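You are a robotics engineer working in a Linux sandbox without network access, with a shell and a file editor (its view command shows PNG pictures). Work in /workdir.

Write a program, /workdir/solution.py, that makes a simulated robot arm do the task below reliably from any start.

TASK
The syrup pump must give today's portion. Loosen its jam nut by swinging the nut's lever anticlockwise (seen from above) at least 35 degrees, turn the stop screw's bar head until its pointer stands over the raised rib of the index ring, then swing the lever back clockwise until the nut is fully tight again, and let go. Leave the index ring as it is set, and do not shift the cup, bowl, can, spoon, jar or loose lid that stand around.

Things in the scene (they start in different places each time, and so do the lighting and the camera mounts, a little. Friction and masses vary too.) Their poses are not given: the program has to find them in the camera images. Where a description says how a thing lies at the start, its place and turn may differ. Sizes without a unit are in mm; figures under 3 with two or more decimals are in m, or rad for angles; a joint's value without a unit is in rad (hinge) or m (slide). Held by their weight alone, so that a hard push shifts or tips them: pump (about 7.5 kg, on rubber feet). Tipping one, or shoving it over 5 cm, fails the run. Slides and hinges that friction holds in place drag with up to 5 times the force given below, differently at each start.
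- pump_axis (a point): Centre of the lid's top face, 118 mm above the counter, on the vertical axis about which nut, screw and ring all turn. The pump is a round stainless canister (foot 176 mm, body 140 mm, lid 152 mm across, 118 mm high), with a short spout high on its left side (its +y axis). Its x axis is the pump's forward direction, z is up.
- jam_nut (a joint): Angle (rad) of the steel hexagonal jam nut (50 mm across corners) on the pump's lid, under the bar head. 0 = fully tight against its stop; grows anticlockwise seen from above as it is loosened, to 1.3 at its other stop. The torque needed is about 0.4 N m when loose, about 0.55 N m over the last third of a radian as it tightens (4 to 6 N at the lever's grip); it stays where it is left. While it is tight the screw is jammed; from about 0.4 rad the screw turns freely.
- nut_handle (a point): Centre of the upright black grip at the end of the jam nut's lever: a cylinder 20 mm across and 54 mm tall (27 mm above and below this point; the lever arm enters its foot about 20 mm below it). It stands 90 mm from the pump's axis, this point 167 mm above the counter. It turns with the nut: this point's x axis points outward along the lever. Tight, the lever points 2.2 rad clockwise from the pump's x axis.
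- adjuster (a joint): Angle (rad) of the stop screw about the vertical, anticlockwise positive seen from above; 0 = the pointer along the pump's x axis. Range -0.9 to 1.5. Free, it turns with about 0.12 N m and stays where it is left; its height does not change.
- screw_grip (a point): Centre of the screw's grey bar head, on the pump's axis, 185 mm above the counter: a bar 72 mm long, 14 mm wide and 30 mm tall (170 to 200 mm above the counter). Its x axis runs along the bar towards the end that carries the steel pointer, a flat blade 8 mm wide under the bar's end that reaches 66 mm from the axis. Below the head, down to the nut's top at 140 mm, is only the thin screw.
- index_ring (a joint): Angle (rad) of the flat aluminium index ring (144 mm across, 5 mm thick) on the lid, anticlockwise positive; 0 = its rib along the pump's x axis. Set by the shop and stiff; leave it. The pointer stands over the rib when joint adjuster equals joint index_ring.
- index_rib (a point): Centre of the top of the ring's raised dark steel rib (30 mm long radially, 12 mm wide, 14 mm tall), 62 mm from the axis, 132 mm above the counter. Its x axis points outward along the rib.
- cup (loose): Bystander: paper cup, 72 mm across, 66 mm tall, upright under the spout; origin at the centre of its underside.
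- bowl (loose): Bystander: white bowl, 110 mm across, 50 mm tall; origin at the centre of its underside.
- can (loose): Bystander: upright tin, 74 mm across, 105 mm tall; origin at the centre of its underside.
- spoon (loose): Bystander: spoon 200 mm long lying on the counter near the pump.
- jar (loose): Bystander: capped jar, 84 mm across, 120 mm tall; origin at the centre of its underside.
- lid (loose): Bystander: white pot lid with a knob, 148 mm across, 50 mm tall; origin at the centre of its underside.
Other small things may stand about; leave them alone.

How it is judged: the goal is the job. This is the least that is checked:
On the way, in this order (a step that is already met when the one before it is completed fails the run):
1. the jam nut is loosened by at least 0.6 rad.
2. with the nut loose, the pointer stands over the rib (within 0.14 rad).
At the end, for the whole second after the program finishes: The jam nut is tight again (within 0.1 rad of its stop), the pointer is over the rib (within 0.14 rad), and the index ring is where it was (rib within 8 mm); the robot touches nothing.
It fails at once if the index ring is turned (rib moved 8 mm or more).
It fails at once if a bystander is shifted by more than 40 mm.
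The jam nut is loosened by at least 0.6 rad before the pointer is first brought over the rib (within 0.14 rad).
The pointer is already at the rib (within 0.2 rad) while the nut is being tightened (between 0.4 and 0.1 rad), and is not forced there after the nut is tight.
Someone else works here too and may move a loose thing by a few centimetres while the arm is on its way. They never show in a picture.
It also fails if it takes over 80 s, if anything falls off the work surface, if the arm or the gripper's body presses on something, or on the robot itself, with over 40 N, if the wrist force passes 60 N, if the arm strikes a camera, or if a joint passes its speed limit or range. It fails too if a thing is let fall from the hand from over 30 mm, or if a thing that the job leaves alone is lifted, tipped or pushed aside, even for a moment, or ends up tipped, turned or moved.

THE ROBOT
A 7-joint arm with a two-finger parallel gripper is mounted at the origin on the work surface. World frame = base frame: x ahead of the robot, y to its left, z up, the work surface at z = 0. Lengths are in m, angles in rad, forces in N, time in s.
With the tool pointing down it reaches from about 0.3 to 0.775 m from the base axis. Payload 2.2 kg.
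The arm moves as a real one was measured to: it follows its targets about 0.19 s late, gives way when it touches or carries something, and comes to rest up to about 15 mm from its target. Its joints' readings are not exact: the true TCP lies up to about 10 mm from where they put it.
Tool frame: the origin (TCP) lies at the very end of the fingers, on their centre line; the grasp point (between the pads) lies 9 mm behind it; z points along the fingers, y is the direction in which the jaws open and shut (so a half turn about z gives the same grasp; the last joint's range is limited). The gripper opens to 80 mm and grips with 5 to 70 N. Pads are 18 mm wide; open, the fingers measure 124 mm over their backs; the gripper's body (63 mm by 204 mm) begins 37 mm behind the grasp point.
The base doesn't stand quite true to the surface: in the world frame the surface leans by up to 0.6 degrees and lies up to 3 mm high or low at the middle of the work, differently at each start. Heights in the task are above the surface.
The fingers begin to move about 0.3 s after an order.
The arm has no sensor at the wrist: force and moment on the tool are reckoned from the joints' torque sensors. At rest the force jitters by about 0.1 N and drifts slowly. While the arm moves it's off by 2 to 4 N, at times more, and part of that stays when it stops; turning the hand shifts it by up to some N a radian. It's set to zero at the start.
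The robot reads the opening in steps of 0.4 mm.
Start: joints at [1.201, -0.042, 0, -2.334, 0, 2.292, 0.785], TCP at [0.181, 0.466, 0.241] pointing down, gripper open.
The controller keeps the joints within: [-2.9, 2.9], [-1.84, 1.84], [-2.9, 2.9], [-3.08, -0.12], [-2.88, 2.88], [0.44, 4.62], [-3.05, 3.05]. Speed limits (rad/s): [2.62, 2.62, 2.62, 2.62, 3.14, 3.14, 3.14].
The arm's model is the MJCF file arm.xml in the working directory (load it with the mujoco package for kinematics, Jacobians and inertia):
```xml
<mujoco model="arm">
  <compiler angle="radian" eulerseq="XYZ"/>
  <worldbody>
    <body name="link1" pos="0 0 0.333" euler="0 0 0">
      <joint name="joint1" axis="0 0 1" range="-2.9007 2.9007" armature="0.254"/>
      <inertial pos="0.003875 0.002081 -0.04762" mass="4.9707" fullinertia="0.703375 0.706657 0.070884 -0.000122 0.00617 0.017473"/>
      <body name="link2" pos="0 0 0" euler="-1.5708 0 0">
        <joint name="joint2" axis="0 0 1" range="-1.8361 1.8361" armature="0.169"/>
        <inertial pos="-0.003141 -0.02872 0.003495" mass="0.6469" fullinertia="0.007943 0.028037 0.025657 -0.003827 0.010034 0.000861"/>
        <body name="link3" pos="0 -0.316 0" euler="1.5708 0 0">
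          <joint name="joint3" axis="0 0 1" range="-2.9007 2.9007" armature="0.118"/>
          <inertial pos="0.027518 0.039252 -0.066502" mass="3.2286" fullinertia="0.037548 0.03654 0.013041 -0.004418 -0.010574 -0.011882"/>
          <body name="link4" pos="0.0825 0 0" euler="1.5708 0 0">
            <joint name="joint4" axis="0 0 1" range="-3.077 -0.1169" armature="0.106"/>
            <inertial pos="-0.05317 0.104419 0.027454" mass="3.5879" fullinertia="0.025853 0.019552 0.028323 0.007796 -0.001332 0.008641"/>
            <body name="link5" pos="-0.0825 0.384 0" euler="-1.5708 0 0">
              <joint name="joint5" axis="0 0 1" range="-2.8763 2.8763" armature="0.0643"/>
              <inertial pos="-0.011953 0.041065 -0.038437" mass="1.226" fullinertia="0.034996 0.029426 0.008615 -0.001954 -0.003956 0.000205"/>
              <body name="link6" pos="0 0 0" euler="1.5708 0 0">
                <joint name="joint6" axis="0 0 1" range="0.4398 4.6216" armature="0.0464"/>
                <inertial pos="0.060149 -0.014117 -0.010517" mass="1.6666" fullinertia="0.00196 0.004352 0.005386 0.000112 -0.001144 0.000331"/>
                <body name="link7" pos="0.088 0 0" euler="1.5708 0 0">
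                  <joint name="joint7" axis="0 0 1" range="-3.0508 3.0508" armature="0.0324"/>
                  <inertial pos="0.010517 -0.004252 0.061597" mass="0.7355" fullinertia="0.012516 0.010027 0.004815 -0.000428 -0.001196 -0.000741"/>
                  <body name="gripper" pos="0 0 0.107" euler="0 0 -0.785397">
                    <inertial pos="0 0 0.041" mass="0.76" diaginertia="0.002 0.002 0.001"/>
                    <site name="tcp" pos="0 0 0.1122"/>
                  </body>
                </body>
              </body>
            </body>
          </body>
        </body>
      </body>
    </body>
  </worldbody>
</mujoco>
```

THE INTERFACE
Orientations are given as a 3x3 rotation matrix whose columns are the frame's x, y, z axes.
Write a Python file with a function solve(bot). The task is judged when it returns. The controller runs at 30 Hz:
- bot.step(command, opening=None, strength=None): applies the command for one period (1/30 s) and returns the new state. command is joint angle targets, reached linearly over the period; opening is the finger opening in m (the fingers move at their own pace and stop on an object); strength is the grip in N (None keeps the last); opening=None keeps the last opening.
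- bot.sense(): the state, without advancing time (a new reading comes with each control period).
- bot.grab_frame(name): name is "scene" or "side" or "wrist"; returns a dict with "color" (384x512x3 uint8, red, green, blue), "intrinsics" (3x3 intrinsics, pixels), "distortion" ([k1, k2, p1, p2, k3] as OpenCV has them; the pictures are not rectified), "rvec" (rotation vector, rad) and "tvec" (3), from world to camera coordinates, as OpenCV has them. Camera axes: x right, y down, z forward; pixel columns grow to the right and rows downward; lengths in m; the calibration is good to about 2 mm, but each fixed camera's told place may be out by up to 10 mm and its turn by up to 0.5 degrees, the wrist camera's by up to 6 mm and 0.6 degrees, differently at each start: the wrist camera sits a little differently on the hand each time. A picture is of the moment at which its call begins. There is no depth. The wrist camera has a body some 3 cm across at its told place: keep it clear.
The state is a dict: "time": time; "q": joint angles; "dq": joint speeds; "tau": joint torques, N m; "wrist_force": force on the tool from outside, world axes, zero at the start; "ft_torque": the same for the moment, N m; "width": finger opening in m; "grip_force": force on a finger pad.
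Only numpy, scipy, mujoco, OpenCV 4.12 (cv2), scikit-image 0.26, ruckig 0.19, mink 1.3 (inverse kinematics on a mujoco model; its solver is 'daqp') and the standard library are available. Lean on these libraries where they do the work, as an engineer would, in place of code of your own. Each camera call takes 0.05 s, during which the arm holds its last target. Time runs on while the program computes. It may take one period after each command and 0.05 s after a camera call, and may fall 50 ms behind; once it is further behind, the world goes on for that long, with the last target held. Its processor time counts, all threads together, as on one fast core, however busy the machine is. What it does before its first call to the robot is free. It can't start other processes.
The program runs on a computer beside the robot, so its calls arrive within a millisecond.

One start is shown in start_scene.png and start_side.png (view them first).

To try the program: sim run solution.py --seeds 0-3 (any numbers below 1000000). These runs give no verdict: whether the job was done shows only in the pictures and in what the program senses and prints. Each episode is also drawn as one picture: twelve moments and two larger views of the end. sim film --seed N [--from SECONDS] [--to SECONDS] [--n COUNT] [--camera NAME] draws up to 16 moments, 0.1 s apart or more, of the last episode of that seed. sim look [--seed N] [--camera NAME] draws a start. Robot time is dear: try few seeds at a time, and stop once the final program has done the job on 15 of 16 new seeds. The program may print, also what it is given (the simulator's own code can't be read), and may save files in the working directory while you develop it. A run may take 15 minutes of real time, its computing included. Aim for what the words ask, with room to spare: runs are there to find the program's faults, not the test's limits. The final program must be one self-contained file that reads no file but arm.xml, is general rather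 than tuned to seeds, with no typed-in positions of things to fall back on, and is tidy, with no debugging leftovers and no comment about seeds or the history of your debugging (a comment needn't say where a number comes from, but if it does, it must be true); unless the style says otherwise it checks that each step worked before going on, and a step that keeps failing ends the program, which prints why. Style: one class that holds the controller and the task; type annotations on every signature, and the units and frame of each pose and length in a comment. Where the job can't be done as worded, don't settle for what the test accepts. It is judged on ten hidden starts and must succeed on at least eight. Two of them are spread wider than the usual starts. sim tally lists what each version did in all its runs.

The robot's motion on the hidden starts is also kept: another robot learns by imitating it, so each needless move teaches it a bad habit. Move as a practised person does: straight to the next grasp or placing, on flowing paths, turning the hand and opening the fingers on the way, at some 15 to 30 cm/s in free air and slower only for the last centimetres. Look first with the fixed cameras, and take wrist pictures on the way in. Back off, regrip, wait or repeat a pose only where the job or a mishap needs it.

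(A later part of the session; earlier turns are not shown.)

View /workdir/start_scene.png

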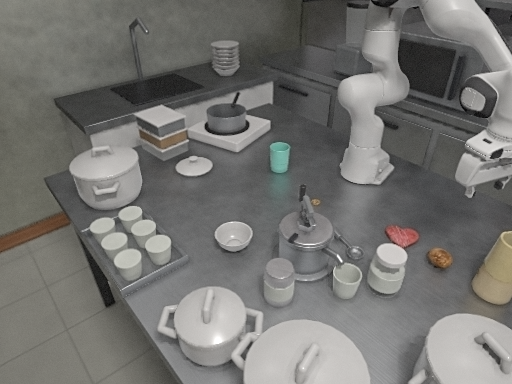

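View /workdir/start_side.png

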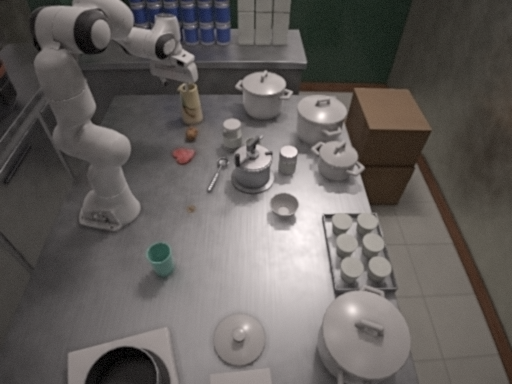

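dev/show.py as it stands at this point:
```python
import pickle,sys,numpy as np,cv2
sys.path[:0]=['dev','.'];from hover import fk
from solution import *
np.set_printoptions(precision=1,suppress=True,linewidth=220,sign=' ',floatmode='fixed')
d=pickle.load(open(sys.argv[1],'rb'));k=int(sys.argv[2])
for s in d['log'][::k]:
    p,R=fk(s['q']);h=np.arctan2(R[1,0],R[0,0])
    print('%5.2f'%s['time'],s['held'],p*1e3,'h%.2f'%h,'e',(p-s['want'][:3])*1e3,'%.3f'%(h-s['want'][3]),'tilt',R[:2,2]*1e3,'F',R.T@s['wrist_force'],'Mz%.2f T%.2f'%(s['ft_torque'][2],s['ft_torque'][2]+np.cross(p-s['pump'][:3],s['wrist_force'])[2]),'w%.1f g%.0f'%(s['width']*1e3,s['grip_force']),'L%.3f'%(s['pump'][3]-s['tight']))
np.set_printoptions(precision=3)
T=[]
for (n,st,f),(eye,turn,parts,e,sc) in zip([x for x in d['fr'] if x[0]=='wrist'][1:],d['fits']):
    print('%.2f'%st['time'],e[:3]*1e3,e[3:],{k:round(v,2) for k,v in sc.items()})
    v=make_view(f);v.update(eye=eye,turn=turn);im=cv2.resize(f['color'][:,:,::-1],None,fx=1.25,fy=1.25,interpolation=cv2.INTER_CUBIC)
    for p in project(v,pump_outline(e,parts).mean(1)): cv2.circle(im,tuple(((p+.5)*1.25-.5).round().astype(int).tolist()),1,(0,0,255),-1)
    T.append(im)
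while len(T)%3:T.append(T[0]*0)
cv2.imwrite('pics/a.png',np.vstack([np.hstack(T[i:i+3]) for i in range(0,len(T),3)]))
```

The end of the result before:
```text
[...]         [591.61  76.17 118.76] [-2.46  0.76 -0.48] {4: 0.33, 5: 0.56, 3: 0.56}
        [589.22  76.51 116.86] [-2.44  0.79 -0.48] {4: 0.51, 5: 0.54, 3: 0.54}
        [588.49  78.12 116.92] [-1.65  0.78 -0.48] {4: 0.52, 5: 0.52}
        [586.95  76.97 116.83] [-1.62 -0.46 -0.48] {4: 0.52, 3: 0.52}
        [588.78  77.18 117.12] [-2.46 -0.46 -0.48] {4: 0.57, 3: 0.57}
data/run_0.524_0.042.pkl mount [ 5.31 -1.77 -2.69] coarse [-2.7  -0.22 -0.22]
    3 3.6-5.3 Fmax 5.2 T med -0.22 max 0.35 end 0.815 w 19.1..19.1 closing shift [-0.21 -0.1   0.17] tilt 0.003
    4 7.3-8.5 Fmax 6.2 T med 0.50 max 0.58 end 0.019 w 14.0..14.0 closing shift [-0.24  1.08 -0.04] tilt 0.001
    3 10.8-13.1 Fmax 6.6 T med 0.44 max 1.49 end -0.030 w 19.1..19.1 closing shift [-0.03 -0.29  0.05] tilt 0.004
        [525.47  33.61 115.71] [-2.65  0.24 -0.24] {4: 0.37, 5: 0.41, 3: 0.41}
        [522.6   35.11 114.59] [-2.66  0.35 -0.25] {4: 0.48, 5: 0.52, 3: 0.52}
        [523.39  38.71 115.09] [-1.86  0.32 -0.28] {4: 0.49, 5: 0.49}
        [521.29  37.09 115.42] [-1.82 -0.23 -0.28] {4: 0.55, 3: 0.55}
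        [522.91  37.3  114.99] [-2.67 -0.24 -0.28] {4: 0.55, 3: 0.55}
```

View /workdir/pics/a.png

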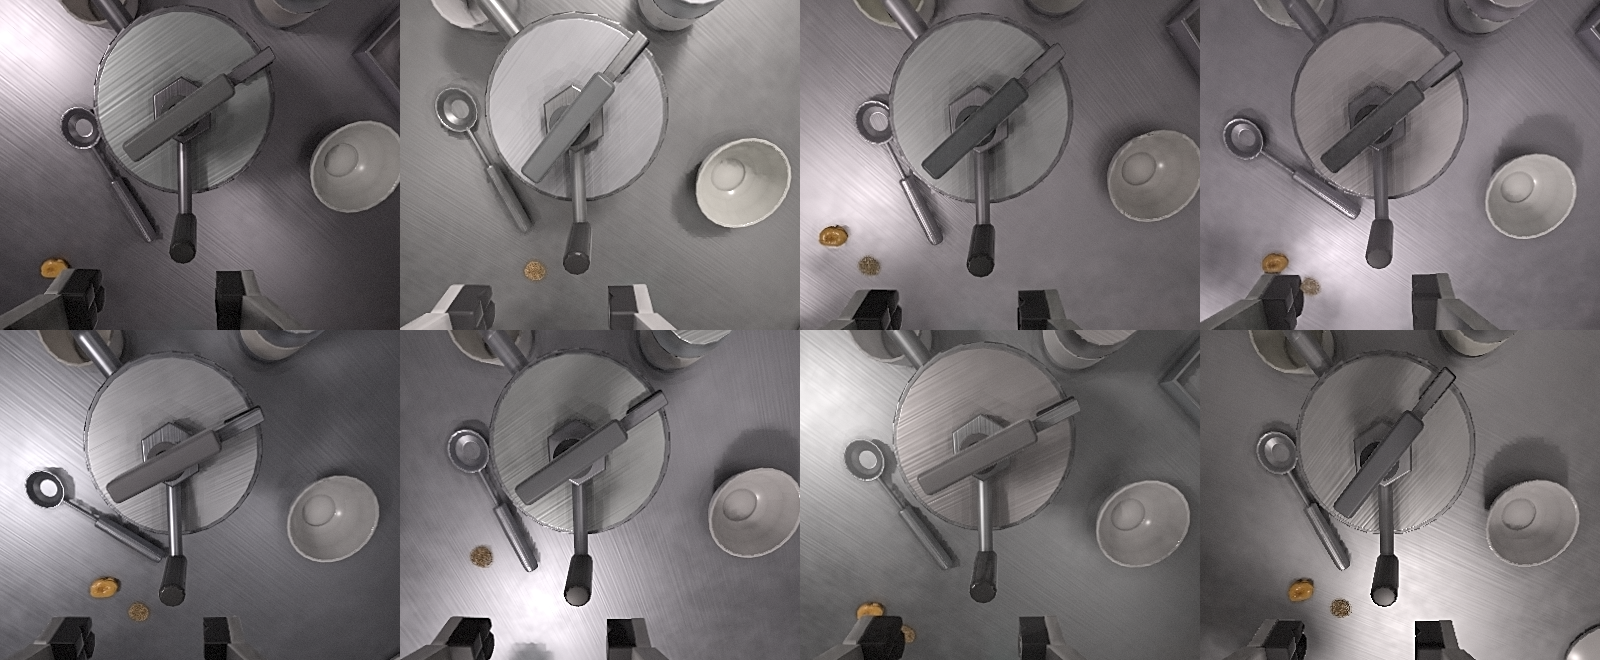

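```bash
cd /workdir; python dev/show.py data/run_0.494_0.094.pkl 1 | awk '$1>6.5 && $1<9.3' | head -90;  python dev/show.py data/run_0.550_0.038.pkl 1 | awk '$1>12.8 && $1<14.1'| head -45
```

```text
 6.53 None [ 497.9   58.1  225.1] h0.80 e [ -0.9 -11.4  11.6] 0.082 tilt [ 0.2  0.0] F [-1.1  1.5 -1.1] Mz-0.06 T-0.05 w46.0 g0 L0.814
 6.56 None [ 498.7   62.2  221.9] h0.76 e [-0.2 -9.8 12.6] 0.065 tilt [ 2.0  0.3] F [-1.6  1.3 -1.6] Mz-0.03 T-0.03 w46.0 g0 L0.814
 6.59 None [ 499.5   66.1  218.1] h0.72 e [ 0.5 -7.8 13.1] 0.048 tilt [ 3.6  0.5] F [-0.6  2.4 -3.6] Mz-0.12 T-0.10 w46.0 g0 L0.814
 6.62 None [ 500.1   69.7  213.9] h0.69 e [ 1.1 -5.8 12.9] 0.034 tilt [ 4.7  0.7] F [-0.7  2.9 -1.0] Mz-0.13 T-0.13 w46.0 g0 L0.814
 6.66 None [ 500.5   72.7  209.4] h0.67 e [ 1.5 -3.8 12.0] 0.023 tilt [ 5.1  0.8] F [-0.1  1.2 -2.1] Mz-0.08 T-0.07 w46.0 g0 L0.814
 6.69 None [ 500.5   75.2  204.8] h0.66 e [ 1.6 -1.9 10.6] 0.017 tilt [ 4.9  0.7] F [ 0.2  0.5 -0.1] Mz-0.07 T-0.07 w46.0 g0 L0.814
 6.72 None [ 500.4   77.2  200.4] h0.65 e [ 1.5 -0.4  9.1] 0.014 tilt [ 4.2  0.7] F [-1.1  1.5 -0.7] Mz-0.06 T-0.06 w46.0 g0 L0.814
 6.76 None [ 500.1   78.7  196.2] h0.65 e [ 1.2  0.7  7.7] 0.014 tilt [ 3.3  0.5] F [-1.2  2.0 -0.8] Mz-0.06 T-0.07 w46.0 g0 L0.814
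 6.79 None [ 499.8   79.7  192.4] h0.65 e [ 0.9  1.5  6.5] 0.016 tilt [ 2.2  0.4] F [-1.4  2.0 -1.2] Mz-0.05 T-0.05 w46.0 g0 L0.814
 6.83 None [ 499.5   80.3  189.1] h0.65 e [ 0.6  1.9  5.5] 0.018 tilt [ 1.4  0.2] F [-0.6  1.2 -1.6] Mz-0.04 T-0.04 w46.0 g0 L0.814
 6.86 None [ 499.3   80.5  186.1] h0.65 e [ 0.4  2.0  4.4] 0.019 tilt [ 0.7  0.1] F [-0.0  1.4 -1.2] Mz-0.08 T-0.08 w46.0 g0 L0.814
 6.89 None [ 499.1   80.5  183.5] h0.65 e [ 0.3  1.9  3.2] 0.020 tilt [ 0.3  0.1] F [-0.2  1.8 -0.8] Mz-0.08 T-0.08 w44.9 g0 L0.814
 6.92 None [ 499.1   80.4  181.3] h0.65 e [ 0.3  1.9  1.9] 0.020 tilt [ 0.0  0.0] F [-2.0  1.5 -1.1] Mz0.01 T0.01 w42.5 g0 L0.814
 6.96 None [ 499.0   80.4  179.7] h0.65 e [ 0.2  1.8  0.7] 0.020 tilt [-0.1 -0.0] F [-2.3  2.1 -0.8] Mz-0.01 T-0.01 w39.8 g0 L0.814
 6.99 None [ 499.0   80.4  178.6] h0.65 e [ 0.2  1.8 -0.1] 0.020 tilt [-0.2 -0.0] F [-1.7  1.7 -1.2] Mz-0.01 T-0.01 w36.7 g0 L0.814
 7.03 None [ 499.0   80.4  178.0] h0.65 e [ 0.2  1.8 -0.6] 0.020 tilt [-0.2 -0.0] F [-1.1  1.1 -0.7] Mz-0.01 T-0.01 w33.5 g0 L0.814
 7.06 None [ 499.0   80.4  177.9] h0.65 e [ 0.2  1.8 -0.7] 0.020 tilt [-0.3 -0.0] F [-1.4  1.1 -0.9] Mz-0.01 T-0.01 w30.4 g0 L0.814
 7.09 None [ 499.0   80.4  178.0] h0.65 e [ 0.2  1.8 -0.7] 0.020 tilt [-0.3 -0.0] F [-1.0  1.9 -1.1] Mz-0.04 T-0.04 w26.9 g1 L0.814
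 7.12 4 [ 499.2   79.9  178.1] h0.65 e [ 0.5  1.3 -0.6] 0.019 tilt [ 0.2 -0.2] F [ 3.1  3.3  2.7] Mz0.01 T-0.00 w23.8 g34 L0.814
 7.16 4 [ 499.9   78.6  178.7] h0.65 e [ 1.2  0.1  0.1] 0.017 tilt [ 2.0 -0.5] F [-3.3  0.3 -4.4] Mz0.05 T0.05 w20.7 g2 L0.814
 7.19 4 [ 500.0   78.1  179.2] h0.65 e [ 1.2 -0.5  0.5] 0.016 tilt [ 2.3  0.0] F [  1.7 -13.2  -1.5] Mz0.02 T0.03 w17.2 g11 L0.814
 7.22 4 [ 499.2   79.7  179.1] h0.65 e [ 0.5  1.2  0.4] 0.018 tilt [ 1.0  0.8] F [-6.9  5.7 -3.6] Mz-0.11 T-0.10 w14.4 g60 L0.814
 7.26 4 [ 499.1   79.6  179.1] h0.65 e [ 0.4  1.0  0.4] 0.018 tilt [ 1.0  0.1] F [-1.1 -0.3 -2.4] Mz-0.27 T-0.27 w14.4 g60 L0.814
 7.29 4 [ 499.1   79.5  179.1] h0.65 e [ 0.0 -0.1  0.0] -0.000 tilt [ 1.0  0.1] F [-1.2  0.0 -1.8] Mz-0.22 T-0.22 w14.4 g60 L0.814
 7.33 4 [ 499.1   79.6  179.1] h0.65 e [ 0.0 -0.0  0.0] 0.000 tilt [ 1.0  0.1] F [-0.9 -0.2 -1.6] Mz-0.21 T-0.21 w14.4 g60 L0.814
 7.36 4 [ 499.1   79.6  179.1] h0.65 e [-0.0 -0.0  0.0] 0.002 tilt [ 1.0  0.1] F [-1.0  0.2 -1.5] Mz-0.22 T-0.22 w14.4 g60 L0.814
 7.39 4 [ 499.1   79.6  179.1] h0.65 e [ 0.0 -0.0  0.0] 0.005 tilt [ 1.0  0.1] F [-1.0  0.0 -1.8] Mz-0.21 T-0.21 w14.4 g60 L0.814
 7.42 4 [ 499.1   79.6  179.1] h0.65 e [-0.0 -0.0  0.0] 0.011 tilt [ 1.0  0.1] F [-0.9  0.1 -1.9] Mz-0.21 T-0.21 w14.4 g60 L0.814
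 7.46 4 [ 499.1   79.6  179.1] h0.65 e [-0.0 -0.0  0.0] 0.019 tilt [ 1.0  0.1] F [-0.6 -0.1 -1.8] Mz-0.18 T-0.18 w14.4 g60 L0.814
 7.49 4 [ 499.1   79.6  179.1] h0.64 e [-0.0 -0.0  0.0] 0.029 tilt [ 1.0  0.1] F [-1.5  0.1 -2.1] Mz-0.06 T-0.06 w14.4 g61 L0.814
 7.53 4 [ 499.1   79.6  179.1] h0.64 e [-0.0 -0.0  0.0] 0.039 tilt [ 1.0  0.1] F [-1.8  0.2 -1.4] Mz0.09 T0.09 w14.4 g61 L0.814
 7.56 4 [ 499.1   79.6  179.1] h0.63 e [-0.1  0.0  0.0] 0.051 tilt [ 1.0  0.1] F [-1.9  0.3 -1.9] Mz0.20 T0.20 w14.4 g62 L0.814
 7.59 4 [ 499.1   79.6  179.1] h0.62 e [-0.1  0.0  0.0] 0.063 tilt [ 1.0  0.1] F [-1.3  0.1 -2.0] Mz0.38 T0.39 w14.0 g63 L0.814
 7.62 4 [ 499.1   79.6  179.1] h0.60 e [-0.1  0.0  0.0] 0.074 tilt [ 1.0  0.1] F [-0.5  0.7 -1.5] Mz0.47 T0.47 w14.0 g63 L0.814
 7.66 4 [ 499.1   79.6  179.1] h0.58 e [-0.1  0.1  0.0] 0.085 tilt [ 1.0  0.1] F [-0.6 -0.2 -1.5] Mz0.51 T0.51 w14.0 g63 L0.814
 7.69 4 [ 499.1   79.6  179.1] h0.56 e [-0.2  0.1  0.0] 0.093 tilt [ 1.0  0.1] F [-1.9 -0.7 -2.7] Mz0.57 T0.57 w14.0 g63 L0.814
 7.72 4 [ 499.1   79.6  179.1] h0.53 e [-0.2  0.1 -0.0] 0.098 tilt [ 1.0  0.1] F [-2.1 -1.2 -1.7] Mz0.59 T0.59 w14.0 g63 L0.814
 7.76 4 [ 499.1   79.6  179.1] h0.49 e [-0.2  0.2  0.0] 0.100 tilt [ 1.0  0.1] F [-2.7 -0.6 -1.4] Mz0.55 T0.56 w14.0 g63 L0.814
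 7.79 4 [ 499.1   79.7  179.1] h0.45 e [-0.3  0.3 -0.0] 0.100 tilt [ 1.0  0.1] F [-2.4 -0.8 -2.9] Mz0.54 T0.55 w14.0 g63 L0.814
 7.83 4 [ 499.1   79.7  179.1] h0.42 e [-0.3  0.3  0.0] 0.098 tilt [ 1.0  0.2] F [-3.2  0.1 -1.7] Mz0.51 T0.51 w14.0 g63 L0.814
 7.86 4 [ 499.1   79.8  179.1] h0.38 e [-0.4  0.4 -0.0] 0.095 tilt [ 1.0  0.2] F [-2.9  0.4 -3.4] Mz0.46 T0.47 w14.0 g63 L0.814
 7.89 4 [ 499.1   79.8  179.1] h0.34 e [-0.4  0.5  0.0] 0.093 tilt [ 1.0  0.2] F [-4.2  0.0 -3.3] Mz0.53 T0.54 w14.0 g63 L0.814
 7.92 4 [ 499.1   79.8  179.1] h0.30 e [-0.4  0.5  0.0] 0.091 tilt [ 1.1  0.2] F [-4.0  0.1 -1.9] Mz0.50 T0.51 w14.0 g63 L0.814
 7.96 4 [ 499.1   79.9  179.1] h0.26 e [-0.4  0.6  0.0] 0.090 tilt [ 1.0  0.2] F [-3.2  0.9 -3.3] Mz0.43 T0.44 w14.0 g63 L0.814
 7.99 4 [ 499.1   79.9  179.1] h0.22 e [-0.5  0.7  0.0] 0.090 tilt [ 1.0  0.2] F [-3.2  1.7 -2.1] Mz0.40 T0.40 w14.0 g63 L0.814
 8.03 4 [ 499.0   80.0  179.1] h0.19 e [-0.5  0.7  0.0] 0.089 tilt [ 1.0  0.2] F [-2.6  1.5 -2.4] Mz0.40 T0.41 w14.0 g63 L0.814
 8.06 4 [ 499.0   80.0  179.1] h0.15 e [-0.6  0.8  0.0] 0.086 tilt [ 1.0  0.2] F [-2.3  1.6 -1.8] Mz0.37 T0.38 w14.0 g63 L0.814
 8.09 4 [ 499.0   80.0  179.1] h0.12 e [-0.6  0.9  0.0] 0.082 tilt [ 1.0  0.2] F [-4.1  0.5 -2.0] Mz0.51 T0.52 w14.0 g63 L0.814
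 8.12 4 [ 499.0   80.1  179.1] h0.08 e [-0.6  0.9  0.0] 0.076 tilt [ 1.0  0.2] F [-4.0  1.7 -1.7] Mz0.43 T0.44 w14.0 g63 L0.814
 8.16 4 [ 499.0   80.1  179.1] h0.05 e [-0.6  1.0  0.0] 0.068 tilt [ 1.0  0.2] F [-2.9  1.9 -1.3] Mz0.37 T0.38 w14.0 g63 L0.814
 8.19 4 [ 499.0   80.1  179.1] h0.02 e [-0.7  1.1 -0.0] 0.060 tilt [ 1.0  0.2] F [-3.7  2.1 -2.0] Mz0.40 T0.41 w14.0 g63 L0.814
 8.22 4 [ 499.0   80.2  179.1] h-0.00 e [-0.7  1.1 -0.0] 0.052 tilt [ 1.0  0.2] F [-2.1  2.7 -1.4] Mz0.32 T0.33 w14.0 g63 L0.814
 8.26 4 [ 499.0   80.2  179.1] h-0.02 e [-0.7  1.1 -0.0] 0.044 tilt [ 1.0  0.2] F [-2.9  2.5 -1.5] Mz0.36 T0.37 w14.0 g63 L0.814
 8.29 4 [ 499.0   80.2  179.1] h-0.04 e [-0.7  1.2 -0.0] 0.037 tilt [ 1.0  0.2] F [-2.2  3.7 -1.5] Mz0.27 T0.27 w14.0 g63 L0.814
 8.32 4 [ 499.0   80.2  179.1] h-0.05 e [-0.7  1.2 -0.0] 0.031 tilt [ 1.0  0.2] F [-2.3  2.9 -2.9] Mz0.32 T0.32 w14.0 g63 L0.814
 8.36 4 [ 499.0   80.2  179.1] h-0.06 e [-0.7  1.2 -0.0] 0.027 tilt [ 1.0  0.2] F [-1.1  2.0 -2.7] Mz0.30 T0.31 w14.0 g63 L0.814
 8.39 4 [ 499.0   80.2  179.1] h-0.06 e [-0.7  1.2 -0.0] 0.024 tilt [ 1.0  0.2] F [-2.0  2.0 -1.9] Mz0.34 T0.34 w14.0 g63 L0.814
 8.43 4 [ 499.0   80.2  179.1] h-0.06 e [-0.7  1.2  0.0] 0.022 tilt [ 1.0  0.2] F [-2.0  2.1 -2.0] Mz0.34 T0.35 w14.0 g62 L0.814
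 8.46 None [ 499.0   80.2  179.1] h-0.06 e [ 0.0  0.0  0.0] -0.000 tilt [ 1.0  0.2] F [-1.8  2.2 -1.9] Mz0.34 T0.35 w14.0 g62 L0.814
 8.49 None [ 499.0   80.2  179.1] h-0.06 e [-0.0  0.0 -0.0] 0.000 tilt [ 1.0  0.2] F [-1.8  2.4 -1.9] Mz0.34 T0.35 w14.0 g62 L0.814
 8.53 None [ 499.0   80.3  179.1] h-0.06 e [-0.0  0.1 -0.0] 0.001 tilt [ 1.0  0.3] F [-1.4  3.4 -2.2] Mz0.26 T0.26 w14.0 g62 L0.814
 8.56 None [ 499.0   80.3  179.1] h-0.06 e [ 0.0  0.0  0.0] 0.005 tilt [ 1.0  0.3] F [-1.2  3.9 -2.5] Mz0.19 T0.20 w14.0 g62 L0.814
 8.59 None [ 499.0   80.3  179.1] h-0.05 e [-0.0  0.0  0.0] 0.005 tilt [ 1.0  0.3] F [-1.7  4.1 -2.8] Mz0.11 T0.11 w14.0 g63 L0.814
 8.62 None [ 499.0   80.3  179.1] h-0.05 e [-0.0  0.0 -0.0] 0.003 tilt [ 1.0  0.3] F [-2.1  4.0 -2.1] Mz0.05 T0.06 w14.0 g63 L0.814
 8.66 None [ 499.0   80.3  179.1] h-0.05 e [ 0.0  0.0  0.0] 0.002 tilt [ 1.0  0.3] F [-2.1  4.1 -1.9] Mz-0.00 T0.00 w14.0 g63 L0.814
 8.69 None [ 499.0   80.3  179.1] h-0.05 e [-0.0 -0.0 -0.0] 0.002 tilt [ 1.0  0.3] F [-2.1  3.9 -2.0] Mz-0.05 T-0.04 w14.0 g63 L0.814
 8.72 None [ 499.0   80.3  179.1] h-0.04 e [ 0.0  0.0  0.0] 0.002 tilt [ 1.0  0.3] F [-1.7  3.6 -1.8] Mz-0.10 T-0.10 w14.0 g63 L0.814
 8.76 None [ 499.0   80.3  179.1] h-0.04 e [-0.0 -0.0 -0.0] 0.002 tilt [ 1.0  0.3] F [-1.0  3.5 -1.5] Mz-0.17 T-0.16 w15.6 g6 L0.814
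 8.79 None [ 499.0   80.3  179.1] h-0.04 e [ 0.0  0.0  0.0] 0.004 tilt [ 1.0  0.3] F [ 0.1  3.7 -1.3] Mz-0.18 T-0.18 w17.6 g1 L0.814
 8.82 None [ 499.0   80.3  179.1] h-0.04 e [ 0.0  0.0  0.0] 0.005 tilt [ 1.0  0.3] F [-0.1  3.2 -0.6] Mz-0.16 T-0.15 w20.3 g1 L0.814
 8.86 None [ 499.0   80.3  179.1] h-0.04 e [ 0.0  0.0 -0.0] 0.006 tilt [ 1.1  0.3] F [ 0.4  3.6 -0.1] Mz-0.18 T-0.18 w23.4 g0 L0.814
 8.89 None [ 499.0   80.3  179.1] h-0.04 e [ 0.0  0.0 -0.2] 0.007 tilt [ 1.0  0.3] F [ 0.2  3.7  0.8] Mz-0.19 T-0.19 w26.5 g0 L0.814
 8.93 None [ 499.0   80.3  179.1] h-0.04 e [ 0.0  0.0 -0.5] 0.007 tilt [ 1.0  0.3] F [ 0.2  3.4  0.7] Mz-0.18 T-0.18 w30.0 g0 L0.814
 8.96 None [ 499.0   80.3  179.1] h-0.04 e [ 0.0  0.0 -1.3] 0.007 tilt [ 1.0  0.3] F [ 0.3  3.5  0.6] Mz-0.19 T-0.19 w33.1 g0 L0.814
 8.99 None [ 499.0   80.3  179.1] h-0.04 e [ 0.0  0.1 -2.5] 0.006 tilt [ 1.1  0.3] F [ 0.2  3.0  0.5] Mz-0.16 T-0.16 w36.7 g0 L0.814
 9.03 None [ 498.8   80.3  179.2] h-0.04 e [-0.1  0.1 -4.3] 0.005 tilt [ 0.6  0.2] F [ 0.5  3.2  0.7] Mz-0.16 T-0.16 w39.8 g0 L0.814
 9.06 None [ 498.4   80.2  179.6] h-0.04 e [-0.6  0.2 -6.6] 0.002 tilt [-1.3 -0.1] F [ 0.8  2.2  1.9] Mz-0.15 T-0.15 w42.9 g0 L0.814
 9.09 None [ 497.8   80.1  180.5] h-0.03 e [-1.1  0.5 -8.9] -0.001 tilt [-3.6 -0.5] F [ 0.2  3.1  2.1] Mz-0.17 T-0.17 w44.5 g0 L0.814
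 9.12 None [ 497.2   80.0  182.1] h-0.03 e [ -1.6   0.9 -11.1] -0.006 tilt [-5.7 -0.8] F [ 0.1  3.9  2.7] Mz-0.21 T-0.20 w45.2 g0 L0.814
 9.16 None [ 496.8   79.9  184.6] h-0.02 e [ -1.9   1.7 -12.9] -0.014 tilt [-7.2 -1.1] F [-0.0  2.2  1.5] Mz-0.12 T-0.12 w45.6 g0 L0.814
 9.19 None [ 496.7   79.7  187.9] h-0.02 e [ -2.0   2.7 -14.0] -0.025 tilt [-7.9 -1.2] F [-0.4  2.4  1.6] Mz-0.14 T-0.13 w45.6 g0 L0.814
 9.22 None [ 496.7   79.3  191.9] h-0.00 e [ -1.8   3.8 -14.4] -0.039 tilt [-8.0 -1.3] F [ 0.3  2.5  2.0] Mz-0.19 T-0.19 w46.0 g0 L0.814
 9.26 None [ 496.9   78.5  196.4] h0.02 e [ -1.4   4.9 -14.1] -0.053 tilt [-7.4 -1.2] F [-1.4  2.6  2.2] Mz-0.12 T-0.12 w46.0 g0 L0.814
 9.29 None [ 497.1   77.4  201.3] h0.04 e [ -1.0   6.0 -13.2] -0.068 tilt [-6.3 -1.0] F [-0.7  1.9  0.8] Mz-0.11 T-0.11 w46.0 g0 L0.814
12.82 3 [491.9 -36.3 165.4] h0.90 e [ 4.3 -2.3  0.5] 0.049 tilt [ 3.0 -0.0] F [-0.2  1.3  0.0] Mz0.80 T0.91 w19.1 g60 L0.141
12.85 3 [490.6 -35.3 165.4] h0.88 e [ 3.9 -2.0  0.5] 0.043 tilt [ 3.1 -0.0] F [-0.2  1.8  0.2] Mz0.84 T1.00 w19.1 g60 L0.121
12.88 3 [489.5 -34.5 165.4] h0.86 e [ 3.5 -1.8  0.5] 0.039 tilt [ 3.2 -0.0] F [ 0.4  2.1 -0.1] Mz0.89 T1.07 w19.1 g60 L0.103
12.92 3 [488.6 -33.8 165.4] h0.85 e [ 3.2 -1.6  0.5] 0.035 tilt [ 3.2 -0.0] F [-0.1  3.2 -0.9] Mz0.88 T1.17 w19.1 g60 L0.088
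12.95 3 [487.9 -33.2 165.4] h0.84 e [ 3.0 -1.5  0.5] 0.033 tilt [ 3.0 -0.0] F [ 0.0  3.9 -0.2] Mz0.95 T1.31 w19.1 g60 L0.075
12.98 3 [487.4 -32.8 165.4] h0.83 e [ 2.9 -1.4  0.5] 0.032 tilt [ 2.7 -0.0] F [ 0.3  3.2  0.1] Mz0.90 T1.18 w19.1 g60 L0.066
13.02 3 [487.0 -32.4 165.4] h0.83 e [ 2.9 -1.5  0.6] 0.033 tilt [ 2.5  0.0] F [ 0.2  3.5  0.2] Mz0.92 T1.24 w19.1 g60 L0.058
13.05 3 [486.6 -32.1 165.4] h0.82 e [ 3.0 -1.6  0.6] 0.034 tilt [ 2.2  0.0] F [-0.1  4.3  1.3] Mz0.99 T1.37 w19.1 g60 L0.052
13.08 3 [486.3 -31.8 165.4] h0.82 e [ 3.1 -1.7  0.6] 0.035 tilt [ 2.0  0.0] F [-0.8  3.8  0.3] Mz0.88 T1.23 w19.1 g60 L0.047
13.12 3 [485.9 -31.5 165.4] h0.81 e [ 3.2 -1.8  0.6] 0.036 tilt [ 1.8  0.1] F [-0.8  3.4 -0.4] Mz0.90 T1.20 w19.1 g60 L0.042
13.15 3 [485.5 -31.2 165.4] h0.81 e [ 3.3 -1.9  0.6] 0.036 tilt [ 1.5  0.1] F [ 0.7  4.0 -0.9] Mz1.17 T1.53 w19.1 g60 L0.037
13.18 3 [485.1 -30.8 165.4] h0.80 e [ 3.3 -1.9  0.6] 0.036 tilt [ 1.2  0.1] F [ 0.5  4.0 -0.3] Mz1.16 T1.52 w19.1 g60 L0.031
13.22 3 [484.6 -30.4 165.4] h0.79 e [ 3.2 -1.9  0.6] 0.036 tilt [ 0.9  0.1] F [ 0.4  4.6 -1.0] Mz1.15 T1.57 w19.1 g60 L0.024
13.25 3 [484.1 -29.9 165.4] h0.78 e [ 3.1 -1.9  0.6] 0.035 tilt [ 0.6  0.1] F [-0.1  5.0 -1.3] Mz1.18 T1.63 w19.1 g60 L0.017
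13.28 3 [483.6 -29.4 165.4] h0.78 e [ 3.1 -1.8  0.6] 0.034 tilt [ 0.3  0.1] F [-1.2  5.0 -0.7] Mz1.02 T1.47 w19.1 g60 L0.010
13.32 3 [483.1 -28.9 165.4] h0.77 e [ 3.0 -1.8  0.6] 0.033 tilt [ 0.1  0.1] F [-0.2  4.6  0.5] Mz1.14 T1.55 w19.1 g60 L0.002
13.35 3 [482.6 -28.4 165.4] h0.76 e [ 2.9 -1.7  0.6] 0.032 tilt [-0.1  0.1] F [-0.7  4.5 -0.8] Mz1.06 T1.46 w19.1 g60 L-0.006
13.38 3 [482.1 -28.0 165.4] h0.75 e [ 2.8 -1.7  0.6] 0.031 tilt [-0.1  0.1] F [-0.5  5.5  0.4] Mz1.09 T1.59 w19.1 g60 L-0.014
13.42 3 [482.0 -27.8 165.4] h0.75 e [ 3.1 -2.0  0.7] 0.031 tilt [ 1.5 -0.2] F [-0.1  7.9  2.3] Mz1.27 T1.99 w19.1 g60 L-0.022
13.45 3 [482.0 -27.8 165.3] h0.74 e [ 3.6 -2.5  0.6] 0.031 tilt [ 2.8 -0.5] F [ 0.1  7.0 -0.2] Mz1.48 T2.11 w19.1 g60 L-0.023
13.48 3 [482.0 -27.8 165.3] h0.74 e [ 3.9 -2.9  0.6] 0.033 tilt [ 3.7 -0.5] F [ 0.3  7.7  0.8] Mz1.55 T2.24 w19.1 g60 L-0.023
13.52 None [482.1 -27.7 165.4] h0.73 e [ 0.1  0.1  0.0] -0.006 tilt [ 5.0 -0.7] F [ 3.1  6.5  2.1] Mz0.84 T1.44 w19.1 g60 L-0.024
13.55 None [482.1 -27.5 165.3] h0.72 e [ 0.0  0.2 -0.0] -0.011 tilt [ 5.8 -0.7] F [-0.9 10.1 -0.6] Mz1.10 T1.99 w19.1 g60 L-0.024
13.58 None [482.2 -27.5 165.4] h0.71 e [ 0.0 -0.0  0.0] -0.004 tilt [ 6.1 -0.9] F [-0.5  9.1  0.1] Mz1.01 T1.82 w19.1 g60 L-0.024
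13.62 None [482.2 -27.6 165.4] h0.72 e [ 0.1 -0.0  0.0] 0.003 tilt [ 6.2 -1.0] F [-0.2  7.7  2.3] Mz0.92 T1.61 w19.1 g60 L-0.024
13.65 None [482.2 -27.6 165.4] h0.72 e [-0.0 -0.0 -0.0] 0.001 tilt [ 6.2 -1.0] F [ 0.2  7.7  1.9] Mz0.94 T1.63 w19.1 g60 L-0.024
13.68 None [482.3 -27.6 165.5] h0.72 e [ 0.0 -0.0  0.0] -0.000 tilt [ 6.2 -1.0] F [ 0.2  7.5  2.1] Mz0.95 T1.62 w19.1 g60 L-0.024
13.72 None [482.3 -27.6 165.5] h0.72 e [ 0.0 -0.0  0.0] -0.000 tilt [ 6.2 -1.0] F [ 0.2  7.5  2.2] Mz0.96 T1.63 w19.1 g60 L-0.024
13.75 None [482.3 -27.6 165.5] h0.72 e [ 0.0  0.0  0.0] -0.000 tilt [ 6.2 -1.0] F [ 0.3  7.4  2.2] Mz0.96 T1.63 w19.1 g60 L-0.024
13.78 None [482.3 -27.6 165.5] h0.72 e [ 0.0 -0.0  0.0] 0.000 tilt [ 6.2 -1.0] F [ 0.2  7.4  2.2] Mz0.95 T1.61 w19.1 g60 L-0.024
13.82 None [482.4 -27.6 165.5] h0.72 e [ 0.1 -0.0  0.0] -0.001 tilt [ 6.3 -1.0] F [ 0.2  3.5 -0.6] Mz0.19 T0.50 w20.3 g0 L-0.024
13.85 None [482.4 -27.6 165.5] h0.71 e [ 0.1 -0.0  0.0] -0.005 tilt [ 6.4 -1.0] F [-0.5  4.4 -0.4] Mz0.34 T0.72 w22.2 g0 L-0.024
13.88 None [482.4 -27.6 165.5] h0.71 e [ 0.1 -0.1  0.0] -0.009 tilt [ 6.4 -1.0] F [-0.5  3.6 -0.1] Mz0.30 T0.62 w25.0 g0 L-0.024
13.92 None [482.4 -27.6 165.5] h0.71 e [ 0.1 -0.1 -0.0] -0.012 tilt [ 6.4 -1.0] F [-0.8  4.0  0.4] Mz0.30 T0.65 w28.1 g0 L-0.024
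13.95 None [482.4 -27.6 165.5] h0.70 e [ 0.1 -0.1 -0.2] -0.013 tilt [ 6.3 -1.0] F [-0.8  3.4  0.3] Mz0.28 T0.58 w31.2 g0 L-0.024
13.98 None [482.4 -27.6 165.5] h0.70 e [ 0.1 -0.1 -0.5] -0.014 tilt [ 6.4 -1.0] F [-0.5  3.4  0.2] Mz0.28 T0.58 w34.7 g0 L-0.024
14.02 None [482.3 -27.6 165.5] h0.70 e [ 0.1 -0.1 -1.2] -0.014 tilt [ 6.2 -1.0] F [-0.3  3.6  0.2] Mz0.33 T0.65 w37.8 g0 L-0.024
14.05 None [482.1 -27.6 165.4] h0.70 e [-0.2 -0.0 -2.6] -0.014 tilt [ 5.0 -0.9] F [-0.3  3.1  0.4] Mz0.27 T0.55 w41.3 g0 L-0.024
14.08 None [481.6 -27.6 165.4] h0.70 e [-0.7 -0.0 -4.5] -0.014 tilt [ 2.3 -0.8] F [-0.0  2.6  1.1] Mz0.28 T0.51 w43.7 g0 L-0.024
```

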